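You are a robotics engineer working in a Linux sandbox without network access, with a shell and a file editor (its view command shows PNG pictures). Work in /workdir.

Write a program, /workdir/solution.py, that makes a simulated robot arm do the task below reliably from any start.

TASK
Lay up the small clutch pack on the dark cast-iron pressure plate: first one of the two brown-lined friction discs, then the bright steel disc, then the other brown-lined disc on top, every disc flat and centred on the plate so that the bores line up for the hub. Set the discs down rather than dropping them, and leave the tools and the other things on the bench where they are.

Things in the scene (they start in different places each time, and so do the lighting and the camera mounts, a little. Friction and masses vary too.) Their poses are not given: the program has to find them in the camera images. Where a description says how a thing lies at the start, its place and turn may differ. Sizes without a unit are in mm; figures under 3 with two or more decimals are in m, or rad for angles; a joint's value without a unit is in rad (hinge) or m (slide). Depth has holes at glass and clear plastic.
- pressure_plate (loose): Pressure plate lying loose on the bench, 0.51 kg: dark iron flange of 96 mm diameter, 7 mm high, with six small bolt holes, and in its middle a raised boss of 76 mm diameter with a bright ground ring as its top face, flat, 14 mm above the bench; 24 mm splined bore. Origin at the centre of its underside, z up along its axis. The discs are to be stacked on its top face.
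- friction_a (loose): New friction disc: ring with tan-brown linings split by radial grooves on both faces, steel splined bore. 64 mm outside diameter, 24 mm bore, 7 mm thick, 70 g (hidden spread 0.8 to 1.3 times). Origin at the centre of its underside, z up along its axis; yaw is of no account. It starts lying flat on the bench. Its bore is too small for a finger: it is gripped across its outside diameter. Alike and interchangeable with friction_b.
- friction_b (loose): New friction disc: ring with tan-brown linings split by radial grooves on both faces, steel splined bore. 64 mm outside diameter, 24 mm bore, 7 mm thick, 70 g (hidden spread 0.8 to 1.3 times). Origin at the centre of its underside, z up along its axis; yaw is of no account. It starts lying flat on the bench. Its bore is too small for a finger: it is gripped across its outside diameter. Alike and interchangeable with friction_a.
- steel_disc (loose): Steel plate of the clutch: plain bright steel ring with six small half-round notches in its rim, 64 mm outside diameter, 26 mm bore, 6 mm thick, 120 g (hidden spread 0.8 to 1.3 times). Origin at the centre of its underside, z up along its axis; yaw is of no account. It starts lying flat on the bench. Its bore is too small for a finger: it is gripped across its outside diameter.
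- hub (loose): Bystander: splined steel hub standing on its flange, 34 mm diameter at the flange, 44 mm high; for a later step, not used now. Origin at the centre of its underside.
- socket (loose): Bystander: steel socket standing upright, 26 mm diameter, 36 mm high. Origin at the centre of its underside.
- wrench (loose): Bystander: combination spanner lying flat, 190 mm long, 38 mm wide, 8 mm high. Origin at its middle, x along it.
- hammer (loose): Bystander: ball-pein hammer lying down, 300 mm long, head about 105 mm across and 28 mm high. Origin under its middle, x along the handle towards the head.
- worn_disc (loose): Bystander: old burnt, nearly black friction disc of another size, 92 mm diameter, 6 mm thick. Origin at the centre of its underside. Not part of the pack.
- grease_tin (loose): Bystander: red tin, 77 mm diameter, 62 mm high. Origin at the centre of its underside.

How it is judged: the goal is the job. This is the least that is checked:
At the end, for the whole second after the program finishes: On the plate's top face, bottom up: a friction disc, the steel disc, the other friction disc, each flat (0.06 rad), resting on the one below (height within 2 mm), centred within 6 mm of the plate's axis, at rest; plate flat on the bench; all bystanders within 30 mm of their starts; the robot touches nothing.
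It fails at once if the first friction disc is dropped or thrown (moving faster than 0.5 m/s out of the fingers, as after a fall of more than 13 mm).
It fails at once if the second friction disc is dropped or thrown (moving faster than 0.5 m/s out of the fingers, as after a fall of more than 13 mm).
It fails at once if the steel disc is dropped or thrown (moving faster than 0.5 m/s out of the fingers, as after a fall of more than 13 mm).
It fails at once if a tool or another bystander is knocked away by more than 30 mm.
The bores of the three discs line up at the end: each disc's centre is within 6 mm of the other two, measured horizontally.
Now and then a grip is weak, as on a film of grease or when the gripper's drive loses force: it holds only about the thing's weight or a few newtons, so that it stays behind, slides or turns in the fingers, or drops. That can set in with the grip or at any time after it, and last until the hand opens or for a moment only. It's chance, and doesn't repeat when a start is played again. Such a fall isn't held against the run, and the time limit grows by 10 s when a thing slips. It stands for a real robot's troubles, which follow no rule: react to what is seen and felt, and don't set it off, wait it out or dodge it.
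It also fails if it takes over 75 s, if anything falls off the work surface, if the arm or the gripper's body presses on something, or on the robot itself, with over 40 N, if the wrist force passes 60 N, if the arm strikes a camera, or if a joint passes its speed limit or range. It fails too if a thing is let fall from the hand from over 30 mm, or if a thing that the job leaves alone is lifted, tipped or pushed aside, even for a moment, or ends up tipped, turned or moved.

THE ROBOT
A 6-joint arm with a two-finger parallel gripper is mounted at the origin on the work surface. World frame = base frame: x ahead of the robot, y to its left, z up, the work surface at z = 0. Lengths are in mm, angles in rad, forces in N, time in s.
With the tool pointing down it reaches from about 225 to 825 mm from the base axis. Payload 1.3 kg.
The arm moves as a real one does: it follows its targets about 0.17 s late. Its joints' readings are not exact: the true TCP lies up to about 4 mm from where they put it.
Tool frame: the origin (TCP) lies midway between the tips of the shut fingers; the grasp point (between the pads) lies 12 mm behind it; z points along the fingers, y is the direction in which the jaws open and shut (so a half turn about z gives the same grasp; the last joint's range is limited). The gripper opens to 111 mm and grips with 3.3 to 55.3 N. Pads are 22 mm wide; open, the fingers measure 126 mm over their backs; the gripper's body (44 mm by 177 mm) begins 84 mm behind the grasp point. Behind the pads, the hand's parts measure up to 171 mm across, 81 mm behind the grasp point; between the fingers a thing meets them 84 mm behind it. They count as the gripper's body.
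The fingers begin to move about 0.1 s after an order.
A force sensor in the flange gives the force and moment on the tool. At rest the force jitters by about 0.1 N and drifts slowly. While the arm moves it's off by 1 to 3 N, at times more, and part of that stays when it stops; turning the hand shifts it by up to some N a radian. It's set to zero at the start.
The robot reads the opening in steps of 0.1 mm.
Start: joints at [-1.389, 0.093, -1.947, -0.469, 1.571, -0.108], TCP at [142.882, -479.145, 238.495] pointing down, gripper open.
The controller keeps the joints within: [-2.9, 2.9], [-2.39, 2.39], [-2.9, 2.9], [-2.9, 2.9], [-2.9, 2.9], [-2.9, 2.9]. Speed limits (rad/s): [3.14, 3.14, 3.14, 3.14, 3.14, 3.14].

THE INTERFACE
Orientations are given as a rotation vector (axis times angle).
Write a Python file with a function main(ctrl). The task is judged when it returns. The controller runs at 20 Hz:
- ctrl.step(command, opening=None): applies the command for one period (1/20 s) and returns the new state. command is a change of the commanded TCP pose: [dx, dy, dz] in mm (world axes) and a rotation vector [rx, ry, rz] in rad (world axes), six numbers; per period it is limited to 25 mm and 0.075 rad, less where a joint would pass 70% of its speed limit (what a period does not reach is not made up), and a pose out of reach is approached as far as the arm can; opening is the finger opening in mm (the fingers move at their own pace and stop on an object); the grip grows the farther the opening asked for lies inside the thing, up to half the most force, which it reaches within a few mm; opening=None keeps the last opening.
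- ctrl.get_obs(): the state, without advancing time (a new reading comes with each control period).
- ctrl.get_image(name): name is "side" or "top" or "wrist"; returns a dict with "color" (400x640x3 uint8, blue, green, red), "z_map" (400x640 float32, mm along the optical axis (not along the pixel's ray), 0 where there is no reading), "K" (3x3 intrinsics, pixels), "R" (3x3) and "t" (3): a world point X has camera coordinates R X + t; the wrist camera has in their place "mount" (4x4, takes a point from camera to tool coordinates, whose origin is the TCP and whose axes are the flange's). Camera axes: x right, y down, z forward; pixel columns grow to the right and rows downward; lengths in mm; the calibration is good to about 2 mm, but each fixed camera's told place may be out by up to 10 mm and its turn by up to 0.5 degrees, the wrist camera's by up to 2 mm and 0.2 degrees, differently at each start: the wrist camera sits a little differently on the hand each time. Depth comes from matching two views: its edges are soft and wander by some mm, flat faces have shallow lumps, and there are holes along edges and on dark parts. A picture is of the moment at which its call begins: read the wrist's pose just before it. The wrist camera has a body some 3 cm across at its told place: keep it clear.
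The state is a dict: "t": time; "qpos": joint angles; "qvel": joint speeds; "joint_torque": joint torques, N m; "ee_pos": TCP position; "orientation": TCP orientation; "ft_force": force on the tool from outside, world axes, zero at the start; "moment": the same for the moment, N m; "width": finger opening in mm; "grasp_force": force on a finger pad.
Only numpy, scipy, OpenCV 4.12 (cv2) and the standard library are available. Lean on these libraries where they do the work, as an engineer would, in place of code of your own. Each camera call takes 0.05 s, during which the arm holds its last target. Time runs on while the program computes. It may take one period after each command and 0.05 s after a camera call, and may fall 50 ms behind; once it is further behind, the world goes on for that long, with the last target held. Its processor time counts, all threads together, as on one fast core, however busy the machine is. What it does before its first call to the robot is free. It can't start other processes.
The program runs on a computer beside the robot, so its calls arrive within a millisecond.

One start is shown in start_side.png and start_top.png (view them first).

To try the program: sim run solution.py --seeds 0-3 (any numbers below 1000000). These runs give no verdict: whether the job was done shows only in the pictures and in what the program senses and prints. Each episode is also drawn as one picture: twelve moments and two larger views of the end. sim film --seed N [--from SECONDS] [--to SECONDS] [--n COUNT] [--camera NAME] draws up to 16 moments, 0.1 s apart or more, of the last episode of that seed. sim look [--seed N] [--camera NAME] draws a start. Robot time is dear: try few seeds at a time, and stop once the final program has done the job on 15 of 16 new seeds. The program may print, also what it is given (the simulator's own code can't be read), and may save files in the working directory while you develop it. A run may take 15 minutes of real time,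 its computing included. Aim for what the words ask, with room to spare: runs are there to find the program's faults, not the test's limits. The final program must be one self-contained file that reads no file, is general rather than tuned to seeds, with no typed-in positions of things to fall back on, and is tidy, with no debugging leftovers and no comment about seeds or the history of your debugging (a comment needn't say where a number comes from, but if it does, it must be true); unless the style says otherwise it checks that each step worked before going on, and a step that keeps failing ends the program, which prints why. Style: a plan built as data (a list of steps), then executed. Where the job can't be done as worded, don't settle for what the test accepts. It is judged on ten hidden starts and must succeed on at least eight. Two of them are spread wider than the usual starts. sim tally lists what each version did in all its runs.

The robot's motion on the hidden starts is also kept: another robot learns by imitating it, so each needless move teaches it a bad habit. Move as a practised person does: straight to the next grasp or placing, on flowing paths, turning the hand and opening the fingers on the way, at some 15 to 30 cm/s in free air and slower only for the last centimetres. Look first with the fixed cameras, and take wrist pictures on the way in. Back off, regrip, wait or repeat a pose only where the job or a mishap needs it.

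View /workdir/start_side.png

View /workdir/start_top.png

```bash
cd /workdir; ls -la; sim --help; sim run --help; sim look --help; sim film --help; nproc; python -V
```

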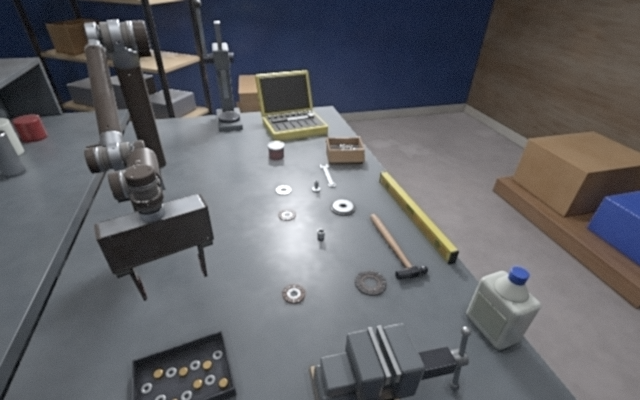

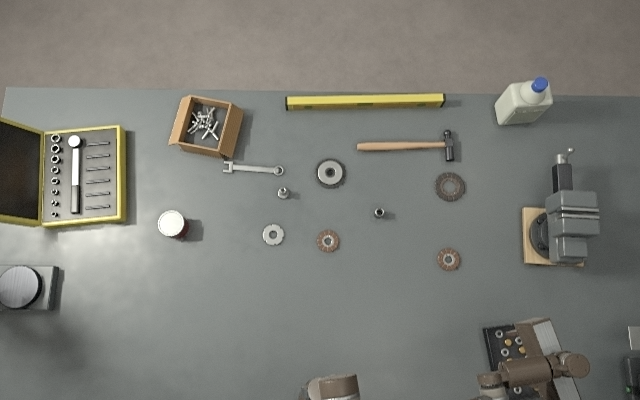

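```text
total 648
drwxr-xr-x  3 agent agent   4096 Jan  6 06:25 .
drwxr-xr-x 23 root  root    4096 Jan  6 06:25 ..
drwxr-xr-x  2 agent agent   4096 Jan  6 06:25 pics
-rw-r--r--  1 agent agent 343019 Jan  1  1970 start_side.png
-rw-r--r--  1 agent agent 306035 Jan  1  1970 start_top.png
usage: sim [-h] {run,look,film,tally} ...

positional arguments:
  {run,look,film,tally}

options:
  -h, --help            show this help message and exit
usage: sim run [-h] [--seeds SEEDS] [--film] program

positional arguments:
  program

options:
  -h, --help     show this help message and exit
  --seeds SEEDS
  --film
usage: sim look [-h] [--seed SEED] [--camera CAMERA]

options:
  -h, --help       show this help message and exit
  --seed SEED
  --camera CAMERA
usage: sim film [-h] [--seed SEED] [--from START] [--to STOP] [--n N]
                [--camera CAMERA]

options:
  -h, --help       show this help message and exit
  --seed SEED
  --from START
  --to STOP
  --n N
  --camera CAMERA
4
Python 3.13.15
```

```bash
cd /workdir; mkdir -p dev; cat > dev/cap.py <<'E'
import numpy as np, pickle, time, os
def main(ctrl):
    o=ctrl.get_obs()
    d={'obs':o}
    for n in ('top','side','wrist'):
        d[n]=ctrl.get_image(n)
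    k=len([f for f in os.listdir('/workdir/dev') if f.startswith('cap_')])
    pickle.dump(d,open(f'/workdir/dev/cap_{k}.pkl','wb'))
    if k==0:
        print(o)
        for n in ('top','side','wrist'):
            print(n,{a:b for a,b in d[n].items() if a not in('color','z_map')})
E
sim run dev/cap.py --seeds 0-0; sim run dev/cap.py --seeds 1-7; ls dev pics; sim tally
```

```text
seed 0: ran (1.45 s)
  peaks (forces smoothed over 0.04 s; joint_speed as a share of its limit): {'wrist_N': 1.89, 'joint_speed': 0.02}
  printed:
    {'t': 0.0, 'qpos': array([-1.38881592,  0.1039345 , -1.95383301, -0.45948575,  1.56849166,
           -0.10760087]), 'qvel': array([ 0.00561676, -0.03976543,  0.04836407, -0.06441162, -0.00934668,
           -0.00056318]), 'joint_torque': array([ 1.09032300e-02, -1.06301008e+01,  8.05872759e+00, -1.83704905e+00,
           -2.32605574e-03,  5.36154062e-03]), 'ee_pos': array([ 141.47068474, -474.92336767,  228.46275448]), 'orientation': array([-2.50496256,  1.8673592 ,  0.03392084]), 'ft_force': array([0., 0., 0.]), 'moment': array([-6.12561329e-05, -8.61893360e-04,  5.21368257e-04]), 'grasp_force': 0.0, 'width': 111.10000000000001}
    top {'K': array([[494.78280961,   0.        , 319.55481169],
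           [  0.        , 494.78280961, 203.09750983],
           [  0.        ,   0.        ,   1.        ]]), 'R': array([[ 1.67733607e-02, -9.99853924e-01,  3.28414139e-03],
           [-9.77360242e-01, -1.70887073e-02, -2.10890810e-01],
           [ 2.10916126e-01,  3.27558396e-04, -9.77504108e-01]]), 't': array([   4.19182878,  541.89914775, 1415.24859535])}
    side {'K': array([[345.72849766,   0.        , 315.75484019],
           [  0.        , 345.72849766, 201.81623478],
           [  0.        ,   0.        ,   1.        ]]), 'R': array([[ 0.96900529, -0.24656503, -0.01531153],
           [-0.15291365, -0.54996568, -0.82106952],
           [ 0.19402621,  0.79796205, -0.57062281]]), 't': array([-525.28082768,  117.7412986 , 1184.56370384])}
    wrist {'K': array([[296.90992827,   0.        , 321.83731363],
           [  0.        , 296.90992827, 198.00837106],
           [  0.        ,   0.        ,   1.        ]]), 'mount': array([[ 7.42880900e-04, -9.60718668e-01, -2.77523134e-01,
             8.02051096e+01],
           [ 9.99999721e-01,  6.90624673e-04,  2.86047063e-04,
            -2.30758436e+01],
           [-8.31464305e-05, -2.77523268e-01,  9.60718912e-01,
            -1.65075218e+02],
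           [ 0.00000000e+00,  0.00000000e+00,  0.00000000e+00,
             1.00000000e+00]])}
1 run
seed 1: ran (1.45 s)
  peaks (forces smoothed over 0.04 s; joint_speed as a share of its limit): {'wrist_N': 1.89, 'joint_speed': 0.02}
seed 2: ran (1.45 s)
  peaks (forces smoothed over 0.04 s; joint_speed as a share of its limit): {'wrist_N': 1.89, 'joint_speed': 0.02}
seed 3: ran (1.45 s)
  peaks (forces smoothed over 0.04 s; joint_speed as a share of its limit): {'wrist_N': 1.89, 'joint_speed': 0.02}
seed 4: ran (1.45 s)
  peaks (forces smoothed over 0.04 s; joint_speed as a share of its limit): {'wrist_N': 1.89, 'joint_speed': 0.02}
seed 5: ran (1.45 s)
  peaks (forces smoothed over 0.04 s; joint_speed as a share of its limit): {'wrist_N': 1.89, 'joint_speed': 0.02}
seed 6: ran (1.45 s)
  peaks (forces smoothed over 0.04 s; joint_speed as a share of its limit): {'wrist_N': 1.89, 'joint_speed': 0.02}
seed 7: ran (1.45 s)
  peaks (forces smoothed over 0.04 s; joint_speed as a share of its limit): {'wrist_N': 1.89, 'joint_speed': 0.02}
7 run
dev:
cap.py
cap_0.pkl
cap_1.pkl
cap_2.pkl
cap_3.pkl
cap_4.pkl
cap_5.pkl
cap_6.pkl
cap_7.pkl

pics:
version 1, dev/cap.py: 8 runs, on seeds 0-7; peak wrist force 2 N, highest fall 0 mm, largest shift of a thing to be left alone 0 mm
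The program as it stands hasn't run.
```

```bash
cd /workdir; cat > dev/v.py <<'E'
import pickle,numpy as np,cv2
D=[pickle.load(open(f'dev/cap_{k}.pkl','rb')) for k in range(8)]
def ortho(im,z=7):
    xs=np.arange(900,150,-1.);ys=np.arange(500,-500,-1.)
    Y,X=np.meshgrid(ys,xs);P=np.stack([X,Y,np.full_like(X,z)],-1)
    c=(P@im['R'].T+im['t'])@im['K'].T
    u=(c[...,0]/c[...,2]).astype('f4');v=(c[...,1]/c[...,2]).astype('f4')
    return u,v
def hm(im):
    v,u=np.mgrid[:400,:640];z=im['z_map']
    p=np.stack([u,v,np.ones_like(u)],-1)@np.linalg.inv(im['K']).T*z[...,None]
    w=(p-im['t'])@im['R']; h=w[...,2].copy();h[z==0]=np.nan
    return h
cv2.imwrite('dev/a.png',np.vstack([np.hstack([D[i]['top']['color'],D[i+1]['top']['color']]) for i in range(0,8,2)]))
o=[]
for n in('top','side'):
    im=D[0][n];u,v=ortho(im);c=cv2.remap(im['color'],u,v,cv2.INTER_CUBIC)
    h=cv2.remap(hm(im).astype('f4'),u,v,cv2.INTER_NEAREST)
    hc=cv2.applyColorMap(np.clip((np.nan_to_num(h)+15)*6,0,255).astype('u1'),cv2.COLORMAP_JET);hc[np.isnan(h)]=0
    o.append(np.hstack([c,hc]))
cv2.imwrite('dev/b.png',np.vstack(o))
cv2.imwrite('dev/c.png',D[0]['wrist']['color'])
for d in D: print(-d['top']['R'].T@d['top']['t'],-d['side']['R'].T@d['side']['t'],d['obs']['ee_pos'])
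E
python dev/v.py
```

View /workdir/dev/a.png

View /workdir/dev/b.png

View /workdir/dev/c.png

```text
[ 231.06162015   12.98799583 1497.67909916] [  297.16774061 -1009.99909072   764.57001017] [ 141.47068474 -474.92336767  228.46275448]
[2.55239294e+02 1.33615930e+00 1.51417207e+03] [ 314.49552694 -995.65708533  759.25290167] [ 141.47396591 -474.92023141  228.45861637]
[ 225.4740724    35.1739062  1476.39083371] [  313.75752004 -1012.98006664   760.87322296] [ 141.4724483  -474.92177056  228.4593764 ]
[ 242.98396361    5.41767131 1498.42774953] [  290.10988053 -1002.87522637   759.08977953] [ 141.47287621 -474.92082163  228.45901182]
[ 226.79958029    4.60231008 1482.10594988] [ 299.86328506 -999.60581887  769.70307775] [ 141.47393172 -474.92139263  228.45987168]
[ 231.39041384   12.92107082 1507.28749771] [  301.50299329 -1013.81733292   781.37976785] [ 141.47366934 -474.92213823  228.46177415]
[ 209.33087765   12.26404074 1485.90081251] [  288.82808845 -1013.69778799   760.85142355] [ 141.47150316 -474.92282714  228.45961601]
[ 221.43202906   18.81904189 1476.86727806] [ 297.05551808 -982.52316613  754.27327823] [ 141.46937118 -474.92224215  228.46140667]
```

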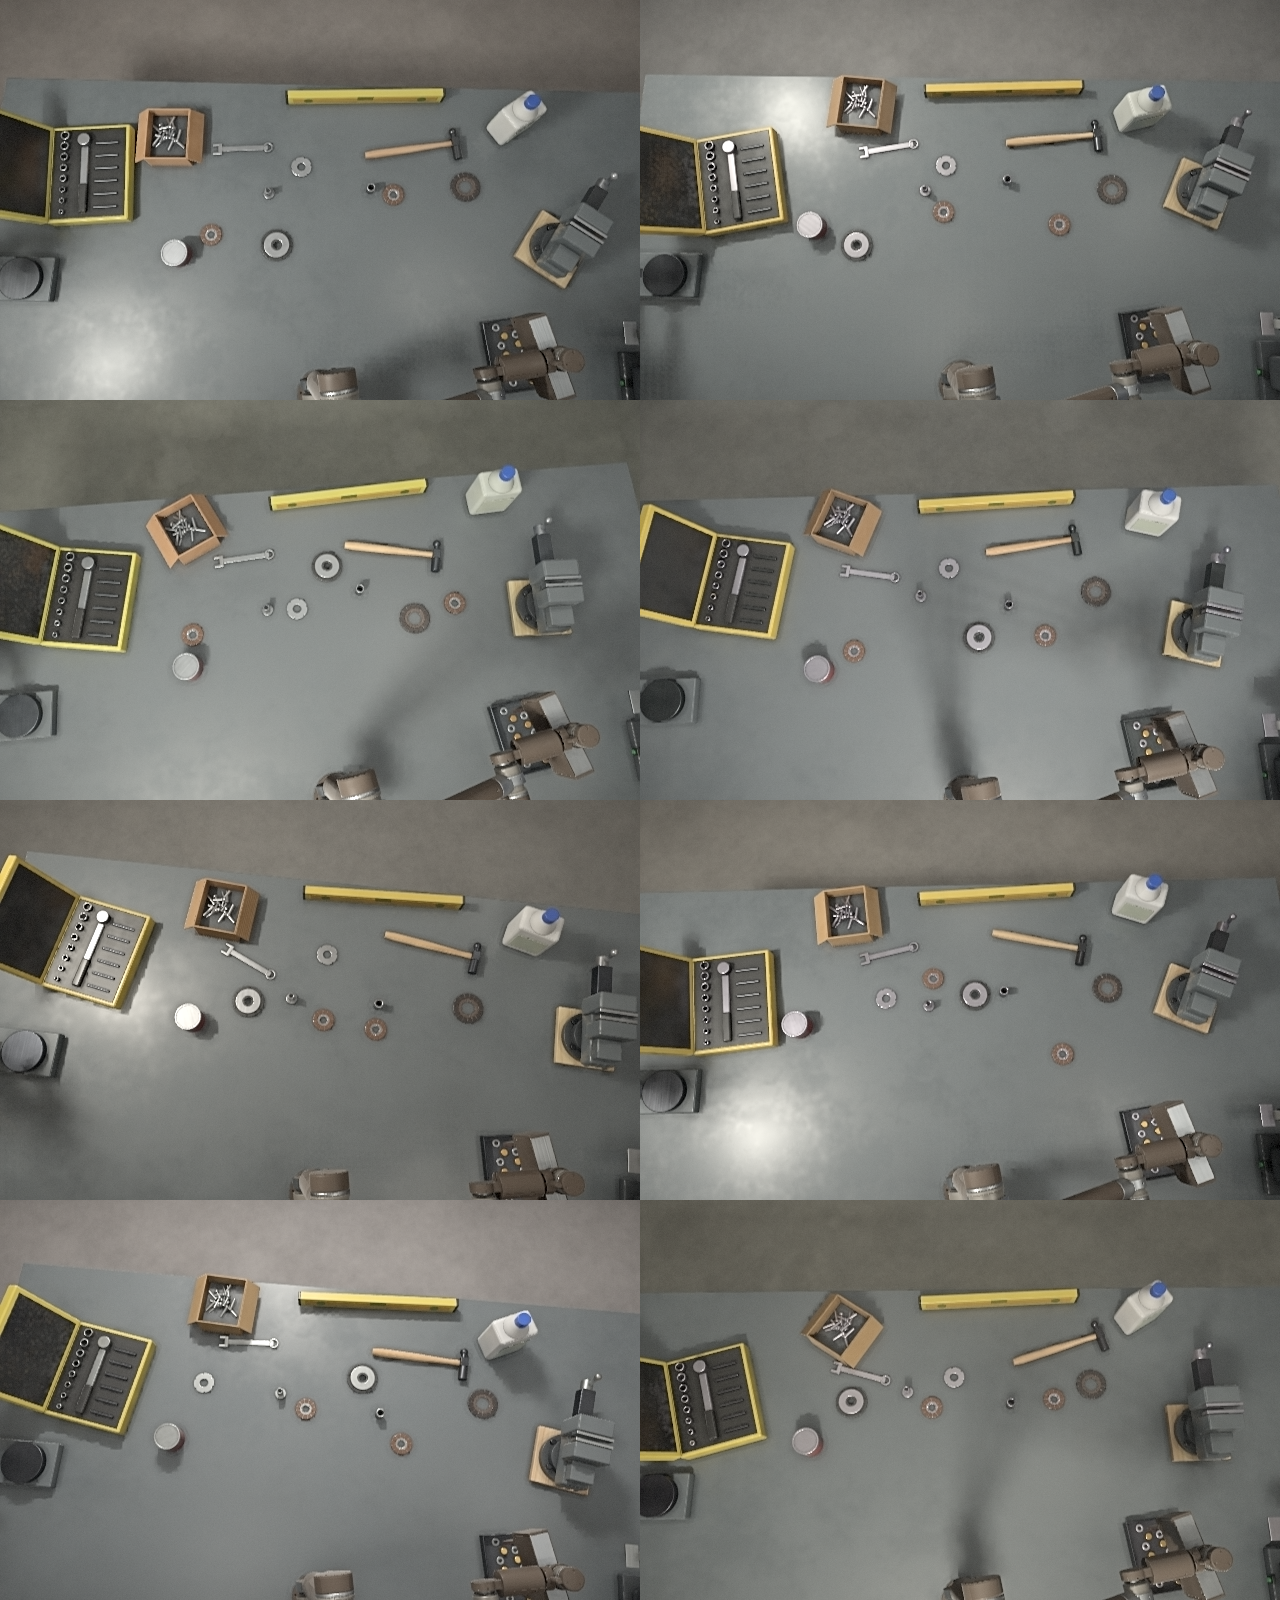

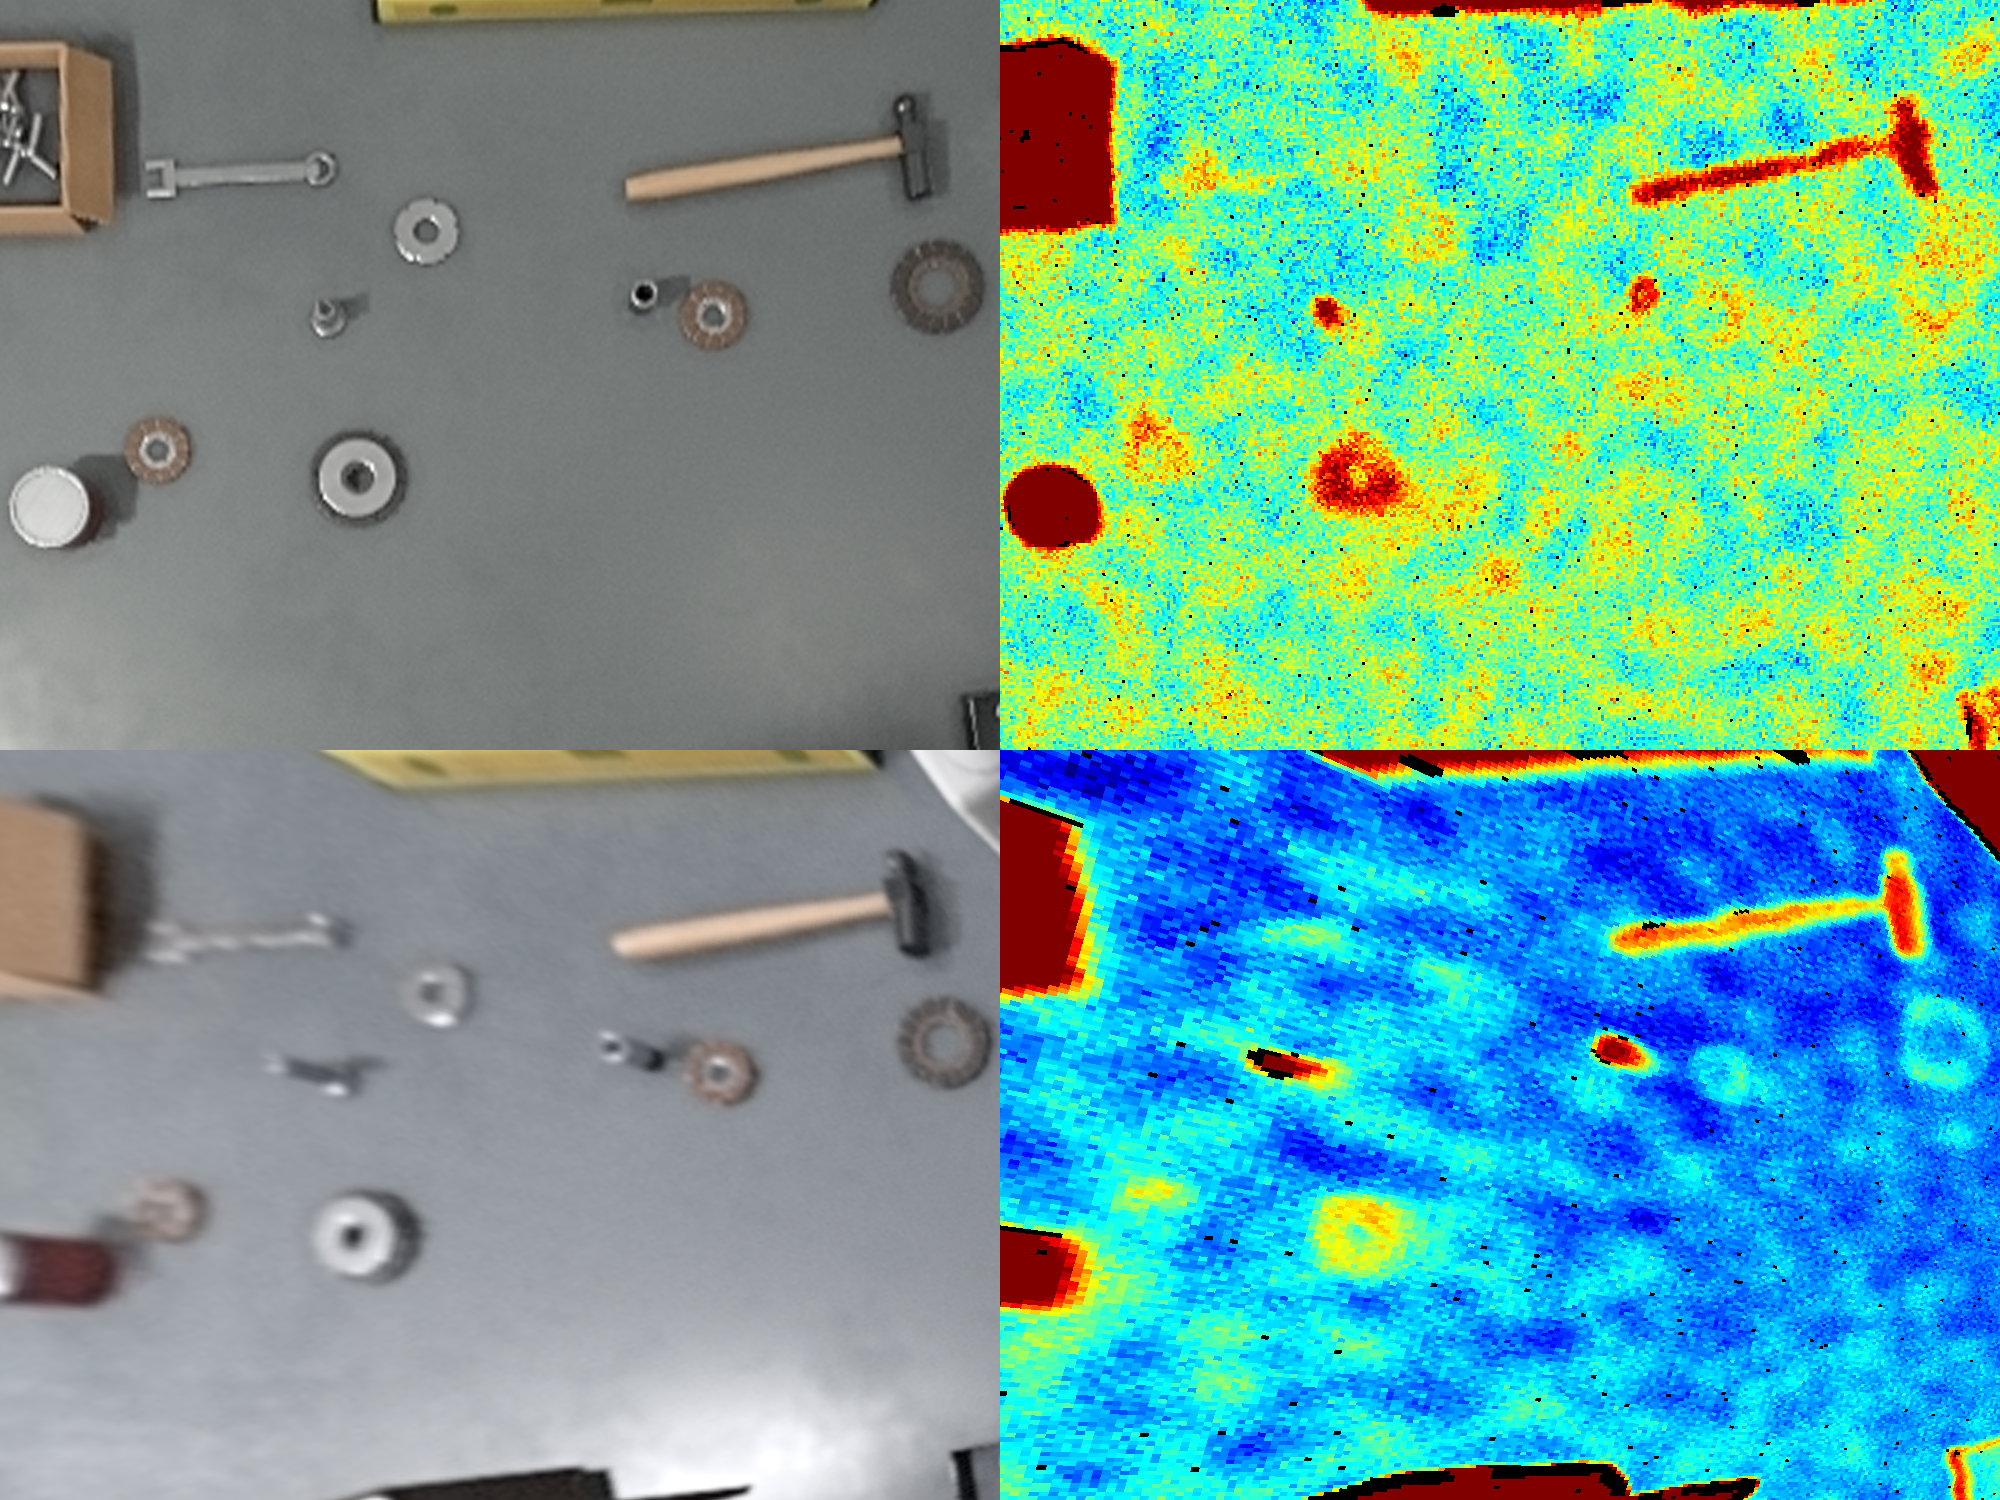

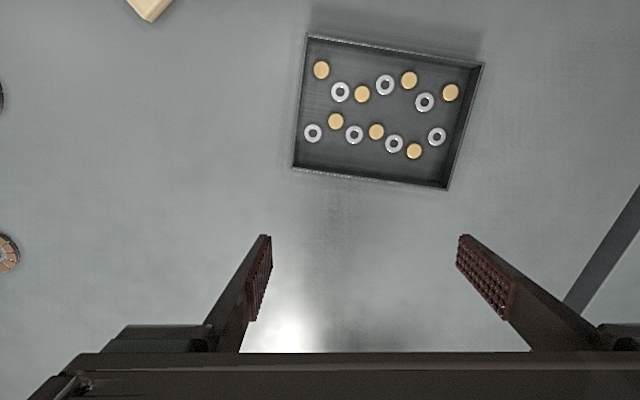

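```bash
cd /workdir; cat > dev/probe.py <<'E'
import numpy as np, pickle
from scipy.spatial.transform import Rotation as Ro
def main(ctrl):
    L=[];I=[]
    o=ctrl.get_obs()
    for i in range(20):
        o=ctrl.step(np.zeros(6)); L.append((None,o))
    p=o['ee_pos'].copy(); R=Ro.from_rotvec(o['orientation'])
    def down(y): return Ro.from_euler('z',y)*Ro.from_euler('x',np.pi)
    def snap():
        o=ctrl.get_obs(); I.append((o,ctrl.get_image('wrist')))
    def go(g,y,T,op=None,every=0,stop=None):
        nonlocal p,R
        p0=p.copy();R0=R;rv=(down(y)*R0.inv()).as_rotvec();n=int(T*20)
        for i in range(1,n+1):
            s=i/n
            if not stop: s=s*s*(3-2*s)
            q=p0+(np.array(g)-p0)*s;Q=Ro.from_rotvec(rv*s)*R0
            o=ctrl.step(np.r_[q-p,(Q*R.inv()).as_rotvec()],op);p=q;R=Q;L.append((p.copy(),o))
            if every and i%every==0: snap()
            if stop and stop(o): return
    def hold(n,op=None):
        for i in range(n): o=ctrl.step(np.zeros(6),op);L.append((p.copy(),o))
        return o
    go([585,-213,80],-0.6,2.2,90,every=6); hold(10);snap()
    go([585,-213,15],-0.6,.8,every=5); o=hold(10);snap()
    f0=o['ft_force'][2]
    go([585,-213,-10],-0.6,2.5,stop=lambda o:o['ft_force'][2]-f0>4)
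    o=hold(8);snap()
    go(p+[0,0,4],-0.6,.3);hold(6)
    hold(20,50);snap()
    go(p+[0,0,80],-0.6,.8);hold(6);snap()
    go([422,140,70],0.3,2.,every=5);o=hold(8);snap()
    go([422,140,28],0.3,.7);o=hold(8);snap()
    f0=o['ft_force'][2]
    go([422,140,3],0.3,2.5,stop=lambda o:o['ft_force'][2]-f0>4)
    hold(8);hold(12,85);go(p+[0,0,60],0.3,.8);hold(5);snap()
    pickle.dump((L,I),open('/workdir/dev/probe.pkl','wb'))
E
sim run dev/probe.py --seeds 0; ls pics
cat > dev/v2.py <<'E'
import pickle,numpy as np,cv2
np.set_printoptions(precision=2,suppress=True,linewidth=200)
L,I=pickle.load(open('dev/probe.pkl','rb'))
for p,o in L[::2]: print('%.2f'%o['t'],p,o['ee_pos'],o['ft_force'],'%.1f %.1f'%(o['width'],o['grasp_force']))
ims=[i['color'] for o,i in I]; print(len(ims))
ims=ims[3:]
while len(ims)%3: ims.append(ims[0]*0)
cv2.imwrite('dev/a.png',np.vstack([np.hstack(ims[i:i+3]) for i in range(0,len(ims),3)]))
E
python dev/v2.py
```

```text
seed 0: ran (21.25 s)
  peaks (forces smoothed over 0.04 s; joint_speed as a share of its limit): {'wrist_N': 9.06, 'joint_speed': 0.25}
seed 0 drawn, picture: /workdir/pics/film_9_0.png
1 run
film_9_0.png
0.05 None [ 141.62 -475.02  228.66] [ 0.72 -0.32  0.71] 111.1 0.0
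0.15 None [ 141.55 -475.05  228.67] [-0.1   0.36  0.35] 111.1 0.0
0.25 None [ 141.35 -473.97  226.96] [-0.38  0.2  -2.42] 111.1 0.0
0.35 None [ 141.56 -474.62  228.03] [ 0.05  0.98 -0.07] 111.1 0.0
0.45 None [ 141.6  -475.14  228.81] [ 0.26 -0.18  0.74] 111.1 0.0
0.55 None [ 141.35 -474.26  227.41] [-0.29  0.22 -2.08] 111.1 0.0
0.65 None [ 141.42 -474.39  227.63] [-0.12  0.75 -0.92] 111.1 0.0
0.75 None [ 141.6  -475.03  228.68] [0.36 0.2  0.61] 111.1 0.0
0.85 None [ 141.45 -474.53  227.84] [ 0.14 -0.07 -0.77] 111.1 0.0
0.95 None [ 141.37 -474.3   227.48] [-0.21 -0.24 -1.39] 111.1 0.0
1.05 [ 142.16 -474.23  227.78] [ 141.52 -474.88  228.4 ] [-0.   -0.08 -0.13] 111.1 0.0
1.15 [ 147.39 -471.15  226.03] [ 141.48 -474.72  228.14] [ 0.14  0.12 -0.7 ] 107.7 0.0
1.25 [ 157.36 -465.26  222.7 ] [ 142.02 -475.55  228.83] [-0.39  0.02 -1.32] 94.5 0.0
1.40 [ 171.59 -456.87  217.96] [ 156.53 -470.09  229.85] [-0.27  1.24 -1.32] 90.2 0.0
1.50 [ 189.56 -446.27  211.96] [ 167.08 -464.81  228.58] [-0.5   0.58 -0.59] 90.0 0.0
1.60 [ 210.78 -433.75  204.88] [ 179.78 -457.13  224.73] [-0.71  0.84 -0.66] 90.0 0.0
1.75 [ 234.75 -419.61  196.88] [ 208.75 -439.94  216.63] [-0.68  0.99 -1.62] 90.0 0.0
1.85 [ 260.97 -404.14  188.13] [ 229.56 -428.39  213.53] [-0.29  0.32 -1.04] 90.0 0.0
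1.95 [ 288.94 -387.64  178.8 ] [ 248.4  -417.33  207.53] [-0.13  0.3  -1.06] 90.0 0.0
2.10 [ 318.16 -370.41  169.04] [ 287.76 -394.    194.7 ] [-1.39 -0.06 -0.42] 90.0 0.0
2.20 [ 348.13 -352.73  159.04] [ 309.31 -381.14  188.28] [-2.73 -0.16 -0.37] 90.0 0.0
2.30 [ 378.35 -334.9   148.96] [ 329.56 -370.61  179.58] [-4.98 -1.68  0.04] 90.0 0.0
2.45 [ 408.32 -317.22  138.96] [ 373.32 -338.15  161.36] [-2.05  0.71 -2.27] 90.0 0.0
2.55 [ 437.54 -299.99  129.21] [ 394.07 -326.    154.43] [-4.1  -1.31 -0.66] 90.0 0.0
2.65 [ 465.51 -283.49  119.87] [ 416.5  -315.31  146.03] [-4.97 -2.96 -0.88] 90.0 0.0
2.80 [ 491.73 -268.02  111.12] [ 459.42 -286.98  132.71] [-1.27 -0.7  -2.43] 90.0 0.0
2.90 [ 515.7  -253.88  103.13] [ 478.88 -275.11  126.38] [-3.6  -1.75 -0.42] 90.0 0.0
3.00 [ 536.92 -241.36   96.04] [ 499.27 -265.41  119.21] [-3.95 -2.16 -0.52] 90.0 0.0
3.15 [ 554.9  -230.76   90.05] [ 530.9  -244.86  108.71] [-2.67 -0.49 -1.78] 90.0 0.0
3.25 [ 569.12 -222.37   85.3 ] [ 547.54 -233.46  104.26] [-3.33 -0.33 -0.41] 90.0 0.0
3.35 [ 579.1  -216.48   81.97] [ 560.49 -230.65   99.54] [-3.86 -1.4  -0.57] 90.0 0.0
3.50 [ 584.32 -213.4    80.23] [ 575.73 -225.72   93.82] [-3.07 -0.17 -1.59] 90.0 0.0
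3.60 [ 585. -213.   80.] [ 583.26 -218.61   92.09] [-4.09 -0.55 -1.7 ] 90.0 0.0
3.70 [ 585. -213.   80.] [ 587.19 -213.71   91.27] [-3.74 -0.43 -0.88] 90.0 0.0
3.80 [ 585. -213.   80.] [ 586.93 -215.77   90.81] [-3.58 -0.6  -0.91] 90.0 0.0
3.90 [ 585. -213.   80.] [ 586.22 -218.23   90.72] [-3.53 -0.62 -1.39] 90.0 0.0
4.00 [ 585. -213.   80.] [ 585.63 -219.81   90.64] [-4.18  0.24 -1.13] 90.0 0.0
4.15 [ 585.   -213.     79.27] [ 585.19 -220.7    90.58] [-3.84  0.24 -0.94] 90.0 0.0
4.25 [ 585. -213.   74.] [ 585.41 -220.13   90.15] [-3.38 -0.3  -0.47] 90.0 0.0
4.35 [ 585.   -213.     64.92] [ 586.24 -219.4    87.35] [-3.88 -0.79 -1.19] 90.0 0.0
4.50 [ 585.   -213.     53.56] [ 588.68 -219.34   80.25] [-3.61 -0.48 -0.51] 90.0 0.0
4.60 [ 585.   -213.     41.44] [ 588.5  -218.73   71.72] [-3.22 -0.02 -0.4 ] 90.0 0.0
4.75 [ 585.   -213.     30.08] [ 586.75 -217.69   53.9 ] [-3.8  -1.23 -0.74] 90.0 0.0
4.85 [ 585. -213.   21.] [ 587.01 -217.77   46.1 ] [-3.46 -1.03 -0.69] 90.0 0.0
4.95 [ 585.   -213.     15.73] [ 586.61 -217.66   37.18] [-3.42 -0.23 -1.01] 90.0 0.0
5.10 [ 585. -213.   15.] [ 586.21 -217.36   28.17] [-4.13 -0.43 -1.3 ] 90.0 0.0
5.20 [ 585. -213.   15.] [ 586.51 -217.46   26.52] [-4.07 -0.66 -1.03] 90.0 0.0
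5.30 [ 585. -213.   15.] [ 586.62 -217.49   26.01] [-3.6  -0.29 -0.86] 90.0 0.0
5.40 [ 585. -213.   15.] [ 586.61 -217.54   25.85] [-3.94 -0.22 -0.89] 90.0 0.0
5.50 [ 585. -213.   15.] [ 586.57 -217.48   25.73] [-3.99 -0.52 -0.96] 90.0 0.0
5.65 [ 585.  -213.    14.5] [ 586.51 -217.44   25.61] [-3.99 -0.31 -0.45] 90.0 0.0
5.75 [ 585.  -213.    13.5] [ 586.53 -217.47   25.36] [-3.61 -0.59 -0.73] 90.0 0.0
5.85 [ 585.  -213.    12.5] [ 586.48 -217.46   24.57] [-3.64 -0.43 -0.79] 90.0 0.0
5.95 [ 585.  -213.    11.5] [ 586.44 -217.41   23.59] [-3.28 -0.53 -0.69] 90.0 0.0
6.05 [ 585.  -213.    10.5] [ 586.43 -217.43   22.6 ] [-3.79 -0.46 -0.56] 90.0 0.0
6.15 [ 585.  -213.     9.5] [ 586.43 -217.43   21.6 ] [-3.45 -0.34 -0.83] 90.0 0.0
6.25 [ 585.  -213.     8.5] [ 586.44 -217.41   20.61] [-3.81 -0.36 -0.71] 90.0 0.0
6.35 [ 585.  -213.     7.5] [ 586.43 -217.44   19.62] [-3.6  -0.19 -0.41] 90.0 0.0
6.45 [ 585.  -213.     6.5] [ 586.44 -217.43   18.62] [-3.75 -0.2  -0.68] 90.0 0.0
6.55 [ 585.  -213.     5.5] [ 586.44 -217.42   17.63] [-3.86 -0.58 -0.66] 90.0 0.0
6.65 [ 585.  -213.     4.5] [ 586.44 -217.44   16.63] [-3.68 -0.42 -0.87] 90.0 0.0
6.75 [ 585.  -213.     3.5] [ 586.44 -217.42   15.62] [-3.51 -0.08 -0.35] 90.0 0.0
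6.85 [ 585.  -213.     2.5] [ 586.44 -217.43   14.62] [-3.42 -0.34 -0.52] 90.0 0.0
6.95 [ 585.  -213.     1.5] [ 586.44 -217.44   13.63] [-3.96 -0.18 -0.33] 90.0 0.0
7.05 [ 585.  -213.     0.5] [ 586.44 -217.42   12.63] [-3.71 -0.65 -0.53] 90.0 0.0
7.15 [ 585.  -213.    -0.5] [ 586.44 -217.43   11.62] [-3.89 -0.23 -0.6 ] 90.0 0.0
7.25 [ 585.  -213.    -1.5] [ 586.44 -217.43   10.63] [-3.78 -0.27 -1.1 ] 90.0 0.0
7.35 [ 585.  -213.    -2.5] [ 586.45 -217.42    9.63] [-3.32 -0.12 -0.4 ] 90.0 0.0
7.45 [ 585.  -213.    -3.5] [ 586.44 -217.44    8.63] [-3.43 -0.52 -0.66] 90.0 0.0
7.55 [ 585.  -213.    -4.5] [ 586.44 -217.43    7.63] [-3.45 -0.21 -0.5 ] 90.0 0.0
7.65 [ 585.  -213.    -5.5] [ 586.45 -217.42    6.63] [-3.55 -0.46 -0.64] 90.0 0.0
7.75 [ 585.  -213.    -6.5] [ 586.44 -217.44    5.62] [-3.73 -0.14 -0.92] 90.0 0.0
7.85 [ 585.  -213.    -7.5] [ 586.44 -217.42    4.63] [-3.49 -0.34 -0.72] 90.0 0.0
7.95 [ 585.  -213.    -8.5] [ 586.42 -217.49    3.63] [-3.53 -0.21 -0.66] 90.0 0.0
8.05 [ 585.  -213.    -9.5] [ 586.42 -217.48    2.63] [-3.47  0.06 -0.92] 90.0 0.0
8.15 [ 585. -213.  -10.] [ 586.54 -217.57    2.11] [-6.05  0.96  3.64] 90.0 2.3
8.25 [ 585. -213.  -10.] [ 586.57 -217.58    2.07] [-8.5   1.54  6.34] 90.0 3.3
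8.35 [ 585. -213.  -10.] [ 586.58 -217.58    2.06] [-9.48  1.84  7.41] 90.0 3.8
8.45 [ 585. -213.  -10.] [ 586.57 -217.58    2.05] [-8.85  2.04  7.29] 90.0 3.8
8.60 [ 585.  -213.    -9.7] [ 586.57 -217.58    2.06] [-9.    1.83  7.16] 90.0 3.8
8.70 [ 585. -213.   -8.] [ 586.57 -217.58    2.06] [-8.8   1.89  6.91] 90.0 3.8
8.80 [ 585.  -213.    -6.3] [ 586.57 -217.58    2.05] [-8.91  1.71  7.08] 90.0 3.8
8.90 [ 585. -213.   -6.] [ 586.56 -217.58    2.06] [-8.67  1.55  6.7 ] 90.0 3.7
9.00 [ 585. -213.   -6.] [ 586.54 -217.57    2.05] [-7.53  1.1   6.71] 90.0 3.7
9.10 [ 585. -213.   -6.] [ 586.54 -217.57    2.05] [-7.17  1.19  6.75] 90.0 3.7
9.20 [ 585. -213.   -6.] [ 586.53 -217.56    2.05] [-7.02  0.85  6.59] 90.0 3.6
9.30 [ 585. -213.   -6.] [ 586.93 -217.61    2.11] [-3.61 -0.51  3.89] 86.6 2.2
9.40 [ 585. -213.   -6.] [ 586.77 -217.63    2.09] [-3.36 -0.56  4.39] 72.8 2.6
9.50 [ 585. -213.   -6.] [ 586.64 -217.51    2.08] [-2.56 -0.98  3.36] 63.1 28.6
9.60 [ 585. -213.   -6.] [ 586.41 -217.43    2.12] [-0.73 -1.82  1.77] 63.1 29.1
9.70 [ 585. -213.   -6.] [ 585.87 -217.15    2.12] [-1.82 -1.55  0.7 ] 63.0 28.7
9.80 [ 585. -213.   -6.] [ 585.46 -216.95    2.13] [-2.58 -0.95 -0.35] 63.1 28.2
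9.90 [ 585. -213.   -6.] [ 585.14 -216.82    2.16] [-3.46 -0.59 -0.9 ] 63.1 27.8
10.00 [ 585. -213.   -6.] [ 584.95 -216.68    2.22] [-3.48 -0.77 -1.25] 63.1 27.7
10.10 [ 585. -213.   -6.] [ 585.02 -216.71    2.57] [-3.6  -0.66 -1.21] 63.1 27.7
10.25 [ 585.  -213.    -5.1] [ 585.2  -216.8     3.17] [-3.89 -0.52 -1.23] 63.1 27.7
10.35 [ 585.   -213.      1.38] [ 585.13 -216.76    3.82] [-3.57 -0.8  -2.01] 63.1 27.7
10.45 [ 585.   -213.     12.55] [ 584.91 -216.67    7.49] [-3.77  0.14 -2.69] 63.1 27.6
10.55 [ 585.   -213.     26.54] [ 584.4  -216.43   15.49] [-3.24 -0.4  -1.87] 63.1 27.6
10.65 [ 585.   -213.     41.46] [ 583.4  -215.94   26.57] [-3.45 -0.7  -1.77] 63.1 27.6
10.75 [ 585.   -213.     55.45] [ 583.85 -216.16   40.82] [-4.09 -1.09 -1.37] 63.1 27.7
10.85 [ 585.   -213.     66.62] [ 584.13 -216.25   55.2 ] [-4.09 -0.84 -2.4 ] 63.1 27.6
10.95 [ 585.  -213.    73.1] [ 584.32 -216.35   67.9 ] [-3.13 -0.73 -1.87] 63.1 27.6
11.05 [ 585. -213.   74.] [ 585.22 -216.78   77.65] [-3.03 -0.24 -1.42] 63.1 27.6
11.15 [ 585. -213.   74.] [ 585.74 -216.99   82.25] [-3.96 -0.35 -2.08] 63.1 27.7
11.25 [ 585. -213.   74.] [ 585.59 -216.96   83.09] [-3.86 -0.49 -2.18] 63.1 27.6
11.40 [ 584.7  -212.35   73.99] [ 585.9  -217.11   83.66] [-4.08 -0.53 -1.8 ] 63.1 27.7
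11.50 [ 582.39 -207.34   73.94] [ 585.94 -217.12   84.04] [-4.02 -0.22 -2.78] 63.1 27.6
11.60 [ 578.   -197.83   73.83] [ 586.07 -217.16   86.3 ] [-3.55 -0.95 -1.66] 63.1 27.6
11.75 [ 571.77 -184.35   73.68] [ 582.01 -206.3    85.96] [-3.27 -1.76 -1.61] 63.1 27.6
11.85 [ 563.96 -167.43   73.48] [ 577.06 -196.77   85.27] [-3.93 -1.77 -1.17] 63.1 27.6
12.00 [ 554.8  -147.6    73.26] [ 566.88 -174.88   84.76] [-4.46 -1.44 -2.23] 63.1 27.6
12.10 [ 544.54 -125.38   73.01] [ 561.95 -158.48   84.92] [-3.97 -1.37 -2.22] 63.1 27.6
12.20 [ 533.43 -101.31   72.73] [ 553.21 -141.43   84.8 ] [-4.03 -1.99 -0.64] 63.1 27.6
12.35 [521.7  -75.91  72.45] [ 540.37 -111.07   84.55] [-3.6  -0.84 -2.25] 63.1 27.6
12.45 [509.61 -49.73  72.15] [530.88 -93.01  84.65] [-6.03 -1.81 -0.75] 63.1 27.6
12.60 [497.39 -23.27  71.85] [514.43 -59.26  84.21] [-5.62 -0.97 -1.02] 63.1 27.6
12.70 [485.3    2.91  71.55] [506.55 -34.28  84.29] [-5.39 -3.02 -1.56] 63.1 27.6
12.80 [473.57  28.31  71.27] [495.56 -14.53  84.03] [-6.11 -2.24 -1.55] 63.1 27.6
12.95 [462.46  52.38  70.99] [480.53  19.15  83.67] [-5.87 -3.63 -1.18] 63.1 27.6
13.05 [452.2   74.6   70.74] [471.44  39.55  83.64] [-5.72 -3.77 -1.39] 63.1 27.6
13.20 [443.04  94.43  70.52] [456.78  70.06  83.23] [-6.69 -3.3  -1.13] 63.1 27.6
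13.30 [435.23 111.35  70.32] [449.86  82.96  83.16] [-5.57 -4.2  -2.36] 63.1 27.6
13.40 [429.   124.83  70.17] [443.    97.15  82.98] [-6.21 -3.9  -1.82] 63.1 27.6
13.55 [424.61 134.34  70.06] [433.2  119.02  82.63] [-6.55 -3.76 -1.65] 63.1 27.6
13.65 [422.3  139.35  70.01] [428.81 126.3   81.87] [-6.73 -4.42 -2.03] 63.1 27.6
13.80 [422. 140.  70.] [424.3  135.81  81.07] [-6.95 -4.45 -1.13] 63.1 27.6
13.90 [422. 140.  70.] [423.79 135.22  80.81] [-6.98 -4.47 -1.43] 63.1 27.6
14.00 [422. 140.  70.] [423.89 134.06  80.74] [-6.53 -3.91 -1.45] 63.1 27.6
14.10 [422. 140.  70.] [423.75 134.52  80.71] [-6.8  -4.01 -1.21] 63.1 27.6
14.25 [422.   140.    69.39] [423.6  134.9   80.67] [-6.64 -4.23 -1.36] 63.1 27.7
14.35 [422.   140.    65.04] [423.74 135.1   80.83] [-6.52 -4.39 -1.59] 63.1 27.7
14.45 [422.   140.    57.76] [424.98 135.5   80.92] [-6.57 -4.35 -0.96] 63.1 27.7
14.55 [422. 140.  49.] [424.52 135.4   74.93] [-6.57 -4.28 -1.4 ] 63.1 27.6
14.65 [422.   140.    40.24] [424.16 135.42  66.47] [-6.65 -4.42 -1.37] 63.1 27.7
14.75 [422.   140.    32.96] [424.   135.37  57.73] [-6.68 -4.59 -1.31] 63.1 27.6
14.85 [422.   140.    28.61] [423.87 135.34  49.74] [-6.82 -4.43 -1.72] 63.1 27.6
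14.95 [422. 140.  28.] [423.64 135.28  43.51] [-6.82 -4.37 -1.88] 63.1 27.6
15.05 [422. 140.  28.] [423.55 135.33  40.38] [-6.62 -4.62 -1.05] 63.1 27.6
15.15 [422. 140.  28.] [423.65 135.39  39.33] [-7.23 -4.26 -1.39] 63.1 27.7
15.25 [422. 140.  28.] [423.63 135.41  38.93] [-6.64 -4.23 -0.96] 63.1 27.6
15.40 [422.  140.   27.5] [423.56 135.4   38.69] [-6.69 -4.43 -1.28] 63.1 27.7
15.50 [422.  140.   26.5] [423.58 135.41  38.39] [-6.46 -4.71 -1.25] 63.1 27.6
15.60 [422.  140.   25.5] [423.49 135.4   37.58] [-6.48 -4.98 -1.09] 63.1 27.6
15.70 [422.  140.   24.5] [423.45 135.39  36.61] [-6.41 -4.2  -1.15] 63.1 27.7
15.80 [422.  140.   23.5] [423.44 135.38  35.61] [-6.47 -4.05 -1.53] 63.1 27.7
15.90 [422.  140.   22.5] [423.44 135.38  34.61] [-6.42 -4.18 -1.47] 63.1 27.7
16.00 [422.  140.   21.5] [423.44 135.38  33.62] [-6.4  -4.09 -1.16] 63.1 27.6
16.10 [422.  140.   20.5] [423.44 135.37  32.62] [-6.06 -4.1  -1.09] 63.1 27.7
16.20 [422.  140.   19.5] [423.35 135.68  31.62] [-6.47 -4.47 -1.6 ] 63.1 27.6
16.30 [422.  140.   18.5] [423.34 135.7   30.63] [-6.38 -4.58 -1.5 ] 63.1 27.7
16.40 [422.  140.   17.5] [423.35 135.7   29.62] [-7.06 -4.55 -1.34] 63.1 27.6
16.50 [422.  140.   16.5] [423.35 135.69  28.62] [-6.34 -4.12 -1.55] 63.1 27.7
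16.60 [422.  140.   15.5] [423.35 135.68  27.63] [-6.48 -4.38 -1.12] 63.1 27.7
16.70 [422.  140.   14.5] [423.35 135.68  26.63] [-6.7  -4.11 -1.48] 63.1 27.7
16.80 [422.  140.   13.5] [423.35 135.69  25.63] [-6.31 -4.19 -1.26] 63.1 27.6
16.90 [422.  140.   12.5] [423.35 135.69  24.63] [-6.03 -4.16 -1.24] 63.1 27.6
17.00 [422.  140.   11.5] [423.35 135.7   23.63] [-6.46 -4.57 -1.2 ] 63.1 27.7
17.10 [422.  140.   10.5] [423.35 135.69  22.63] [-6.19 -4.01 -1.  ] 63.1 27.6
17.20 [422.  140.    9.5] [423.35 135.69  21.63] [-6.38 -4.58 -1.26] 63.1 27.7
17.30 [422.  140.    8.5] [423.35 135.68  20.63] [-6.81 -4.53 -1.4 ] 63.1 27.7
17.40 [422.  140.    7.5] [423.35 135.69  19.63] [-6.89 -4.57 -1.25] 63.1 27.7
17.50 [422.  140.    6.5] [423.35 135.69  18.63] [-6.81 -4.71 -1.46] 63.1 27.6
17.60 [422.  140.    5.5] [423.35 135.69  17.63] [-6.74 -4.59 -2.02] 63.1 27.7
17.70 [422.  140.    4.5] [423.35 135.69  16.63] [-6.8  -4.25 -1.56] 63.1 27.7
17.80 [422.  140.    3.5] [423.35 135.69  15.62] [-6.65 -3.8  -1.22] 63.1 27.6
17.90 [422. 140.   3.] [423.97 135.96  15.45] [-7.92 -4.36  2.72] 63.1 28.6
18.00 [422. 140.   3.] [424.61 136.13  15.43] [-8.8  -4.68  6.7 ] 63.1 29.2
18.10 [422. 140.   3.] [424.83 136.2   15.43] [-8.91 -5.11  7.1 ] 63.1 29.3
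18.20 [422. 140.   3.] [424.89 136.22  15.43] [-9.09 -4.85  7.08] 63.1 29.4
18.30 [422. 140.   3.] [424.91 136.22  15.43] [-8.85 -5.15  7.4 ] 63.1 29.4
18.40 [422. 140.   3.] [425.5  134.95  15.52] [-6.77 -6.37  5.25] 66.5 2.8
18.50 [422. 140.   3.] [427.37 129.59  15.79] [-6.89 -9.8   6.38] 79.9 3.6
18.60 [422. 140.   3.] [426.28 132.83  15.25] [-7.31 -5.48  4.81] 84.4 3.0
18.70 [422. 140.   3.] [426.45 132.61  15.31] [-6.67 -5.75  4.95] 84.9 3.2
18.80 [422. 140.   3.] [426.5  132.61  15.36] [-7.41 -6.2   6.29] 85.0 3.9
18.90 [422.   140.     3.67] [426.51 132.61  15.38] [-7.3  -6.56  6.67] 85.0 4.0
19.00 [422.   140.     8.54] [426.49 132.61  15.36] [-7.1  -7.    7.42] 85.0 4.2
19.10 [422.   140.    16.92] [425.08 132.15  15.44] [-3.62 -5.01  2.46] 85.0 1.2
19.20 [422.  140.   27.4] [420.02 132.75  17.33] [-7.04 -4.38 -1.87] 85.0 0.0
19.30 [422.  140.   38.6] [418.71 133.36  26.13] [-7.57 -4.3  -1.56] 85.0 0.0
19.40 [422.   140.    49.08] [418.33 133.54  36.25] [-6.68 -4.79 -1.94] 85.0 0.0
19.50 [422.   140.    57.46] [418.47 133.68  46.78] [-6.55 -4.12 -1.14] 85.0 0.0
19.60 [422.   140.    62.33] [418.62 133.77  56.16] [-6.15 -3.96 -1.4 ] 85.0 0.0
19.70 [422. 140.  63.] [419.05 133.91  63.35] [-6.56 -4.6  -1.75] 85.0 0.0
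19.80 [422. 140.  63.] [420.7  134.48  68.44] [-6.67 -3.86 -1.01] 85.0 0.0
19.90 [422. 140.  63.] [421.57 134.92  70.75] [-7.17 -4.34 -1.23] 85.0 0.0
26
```

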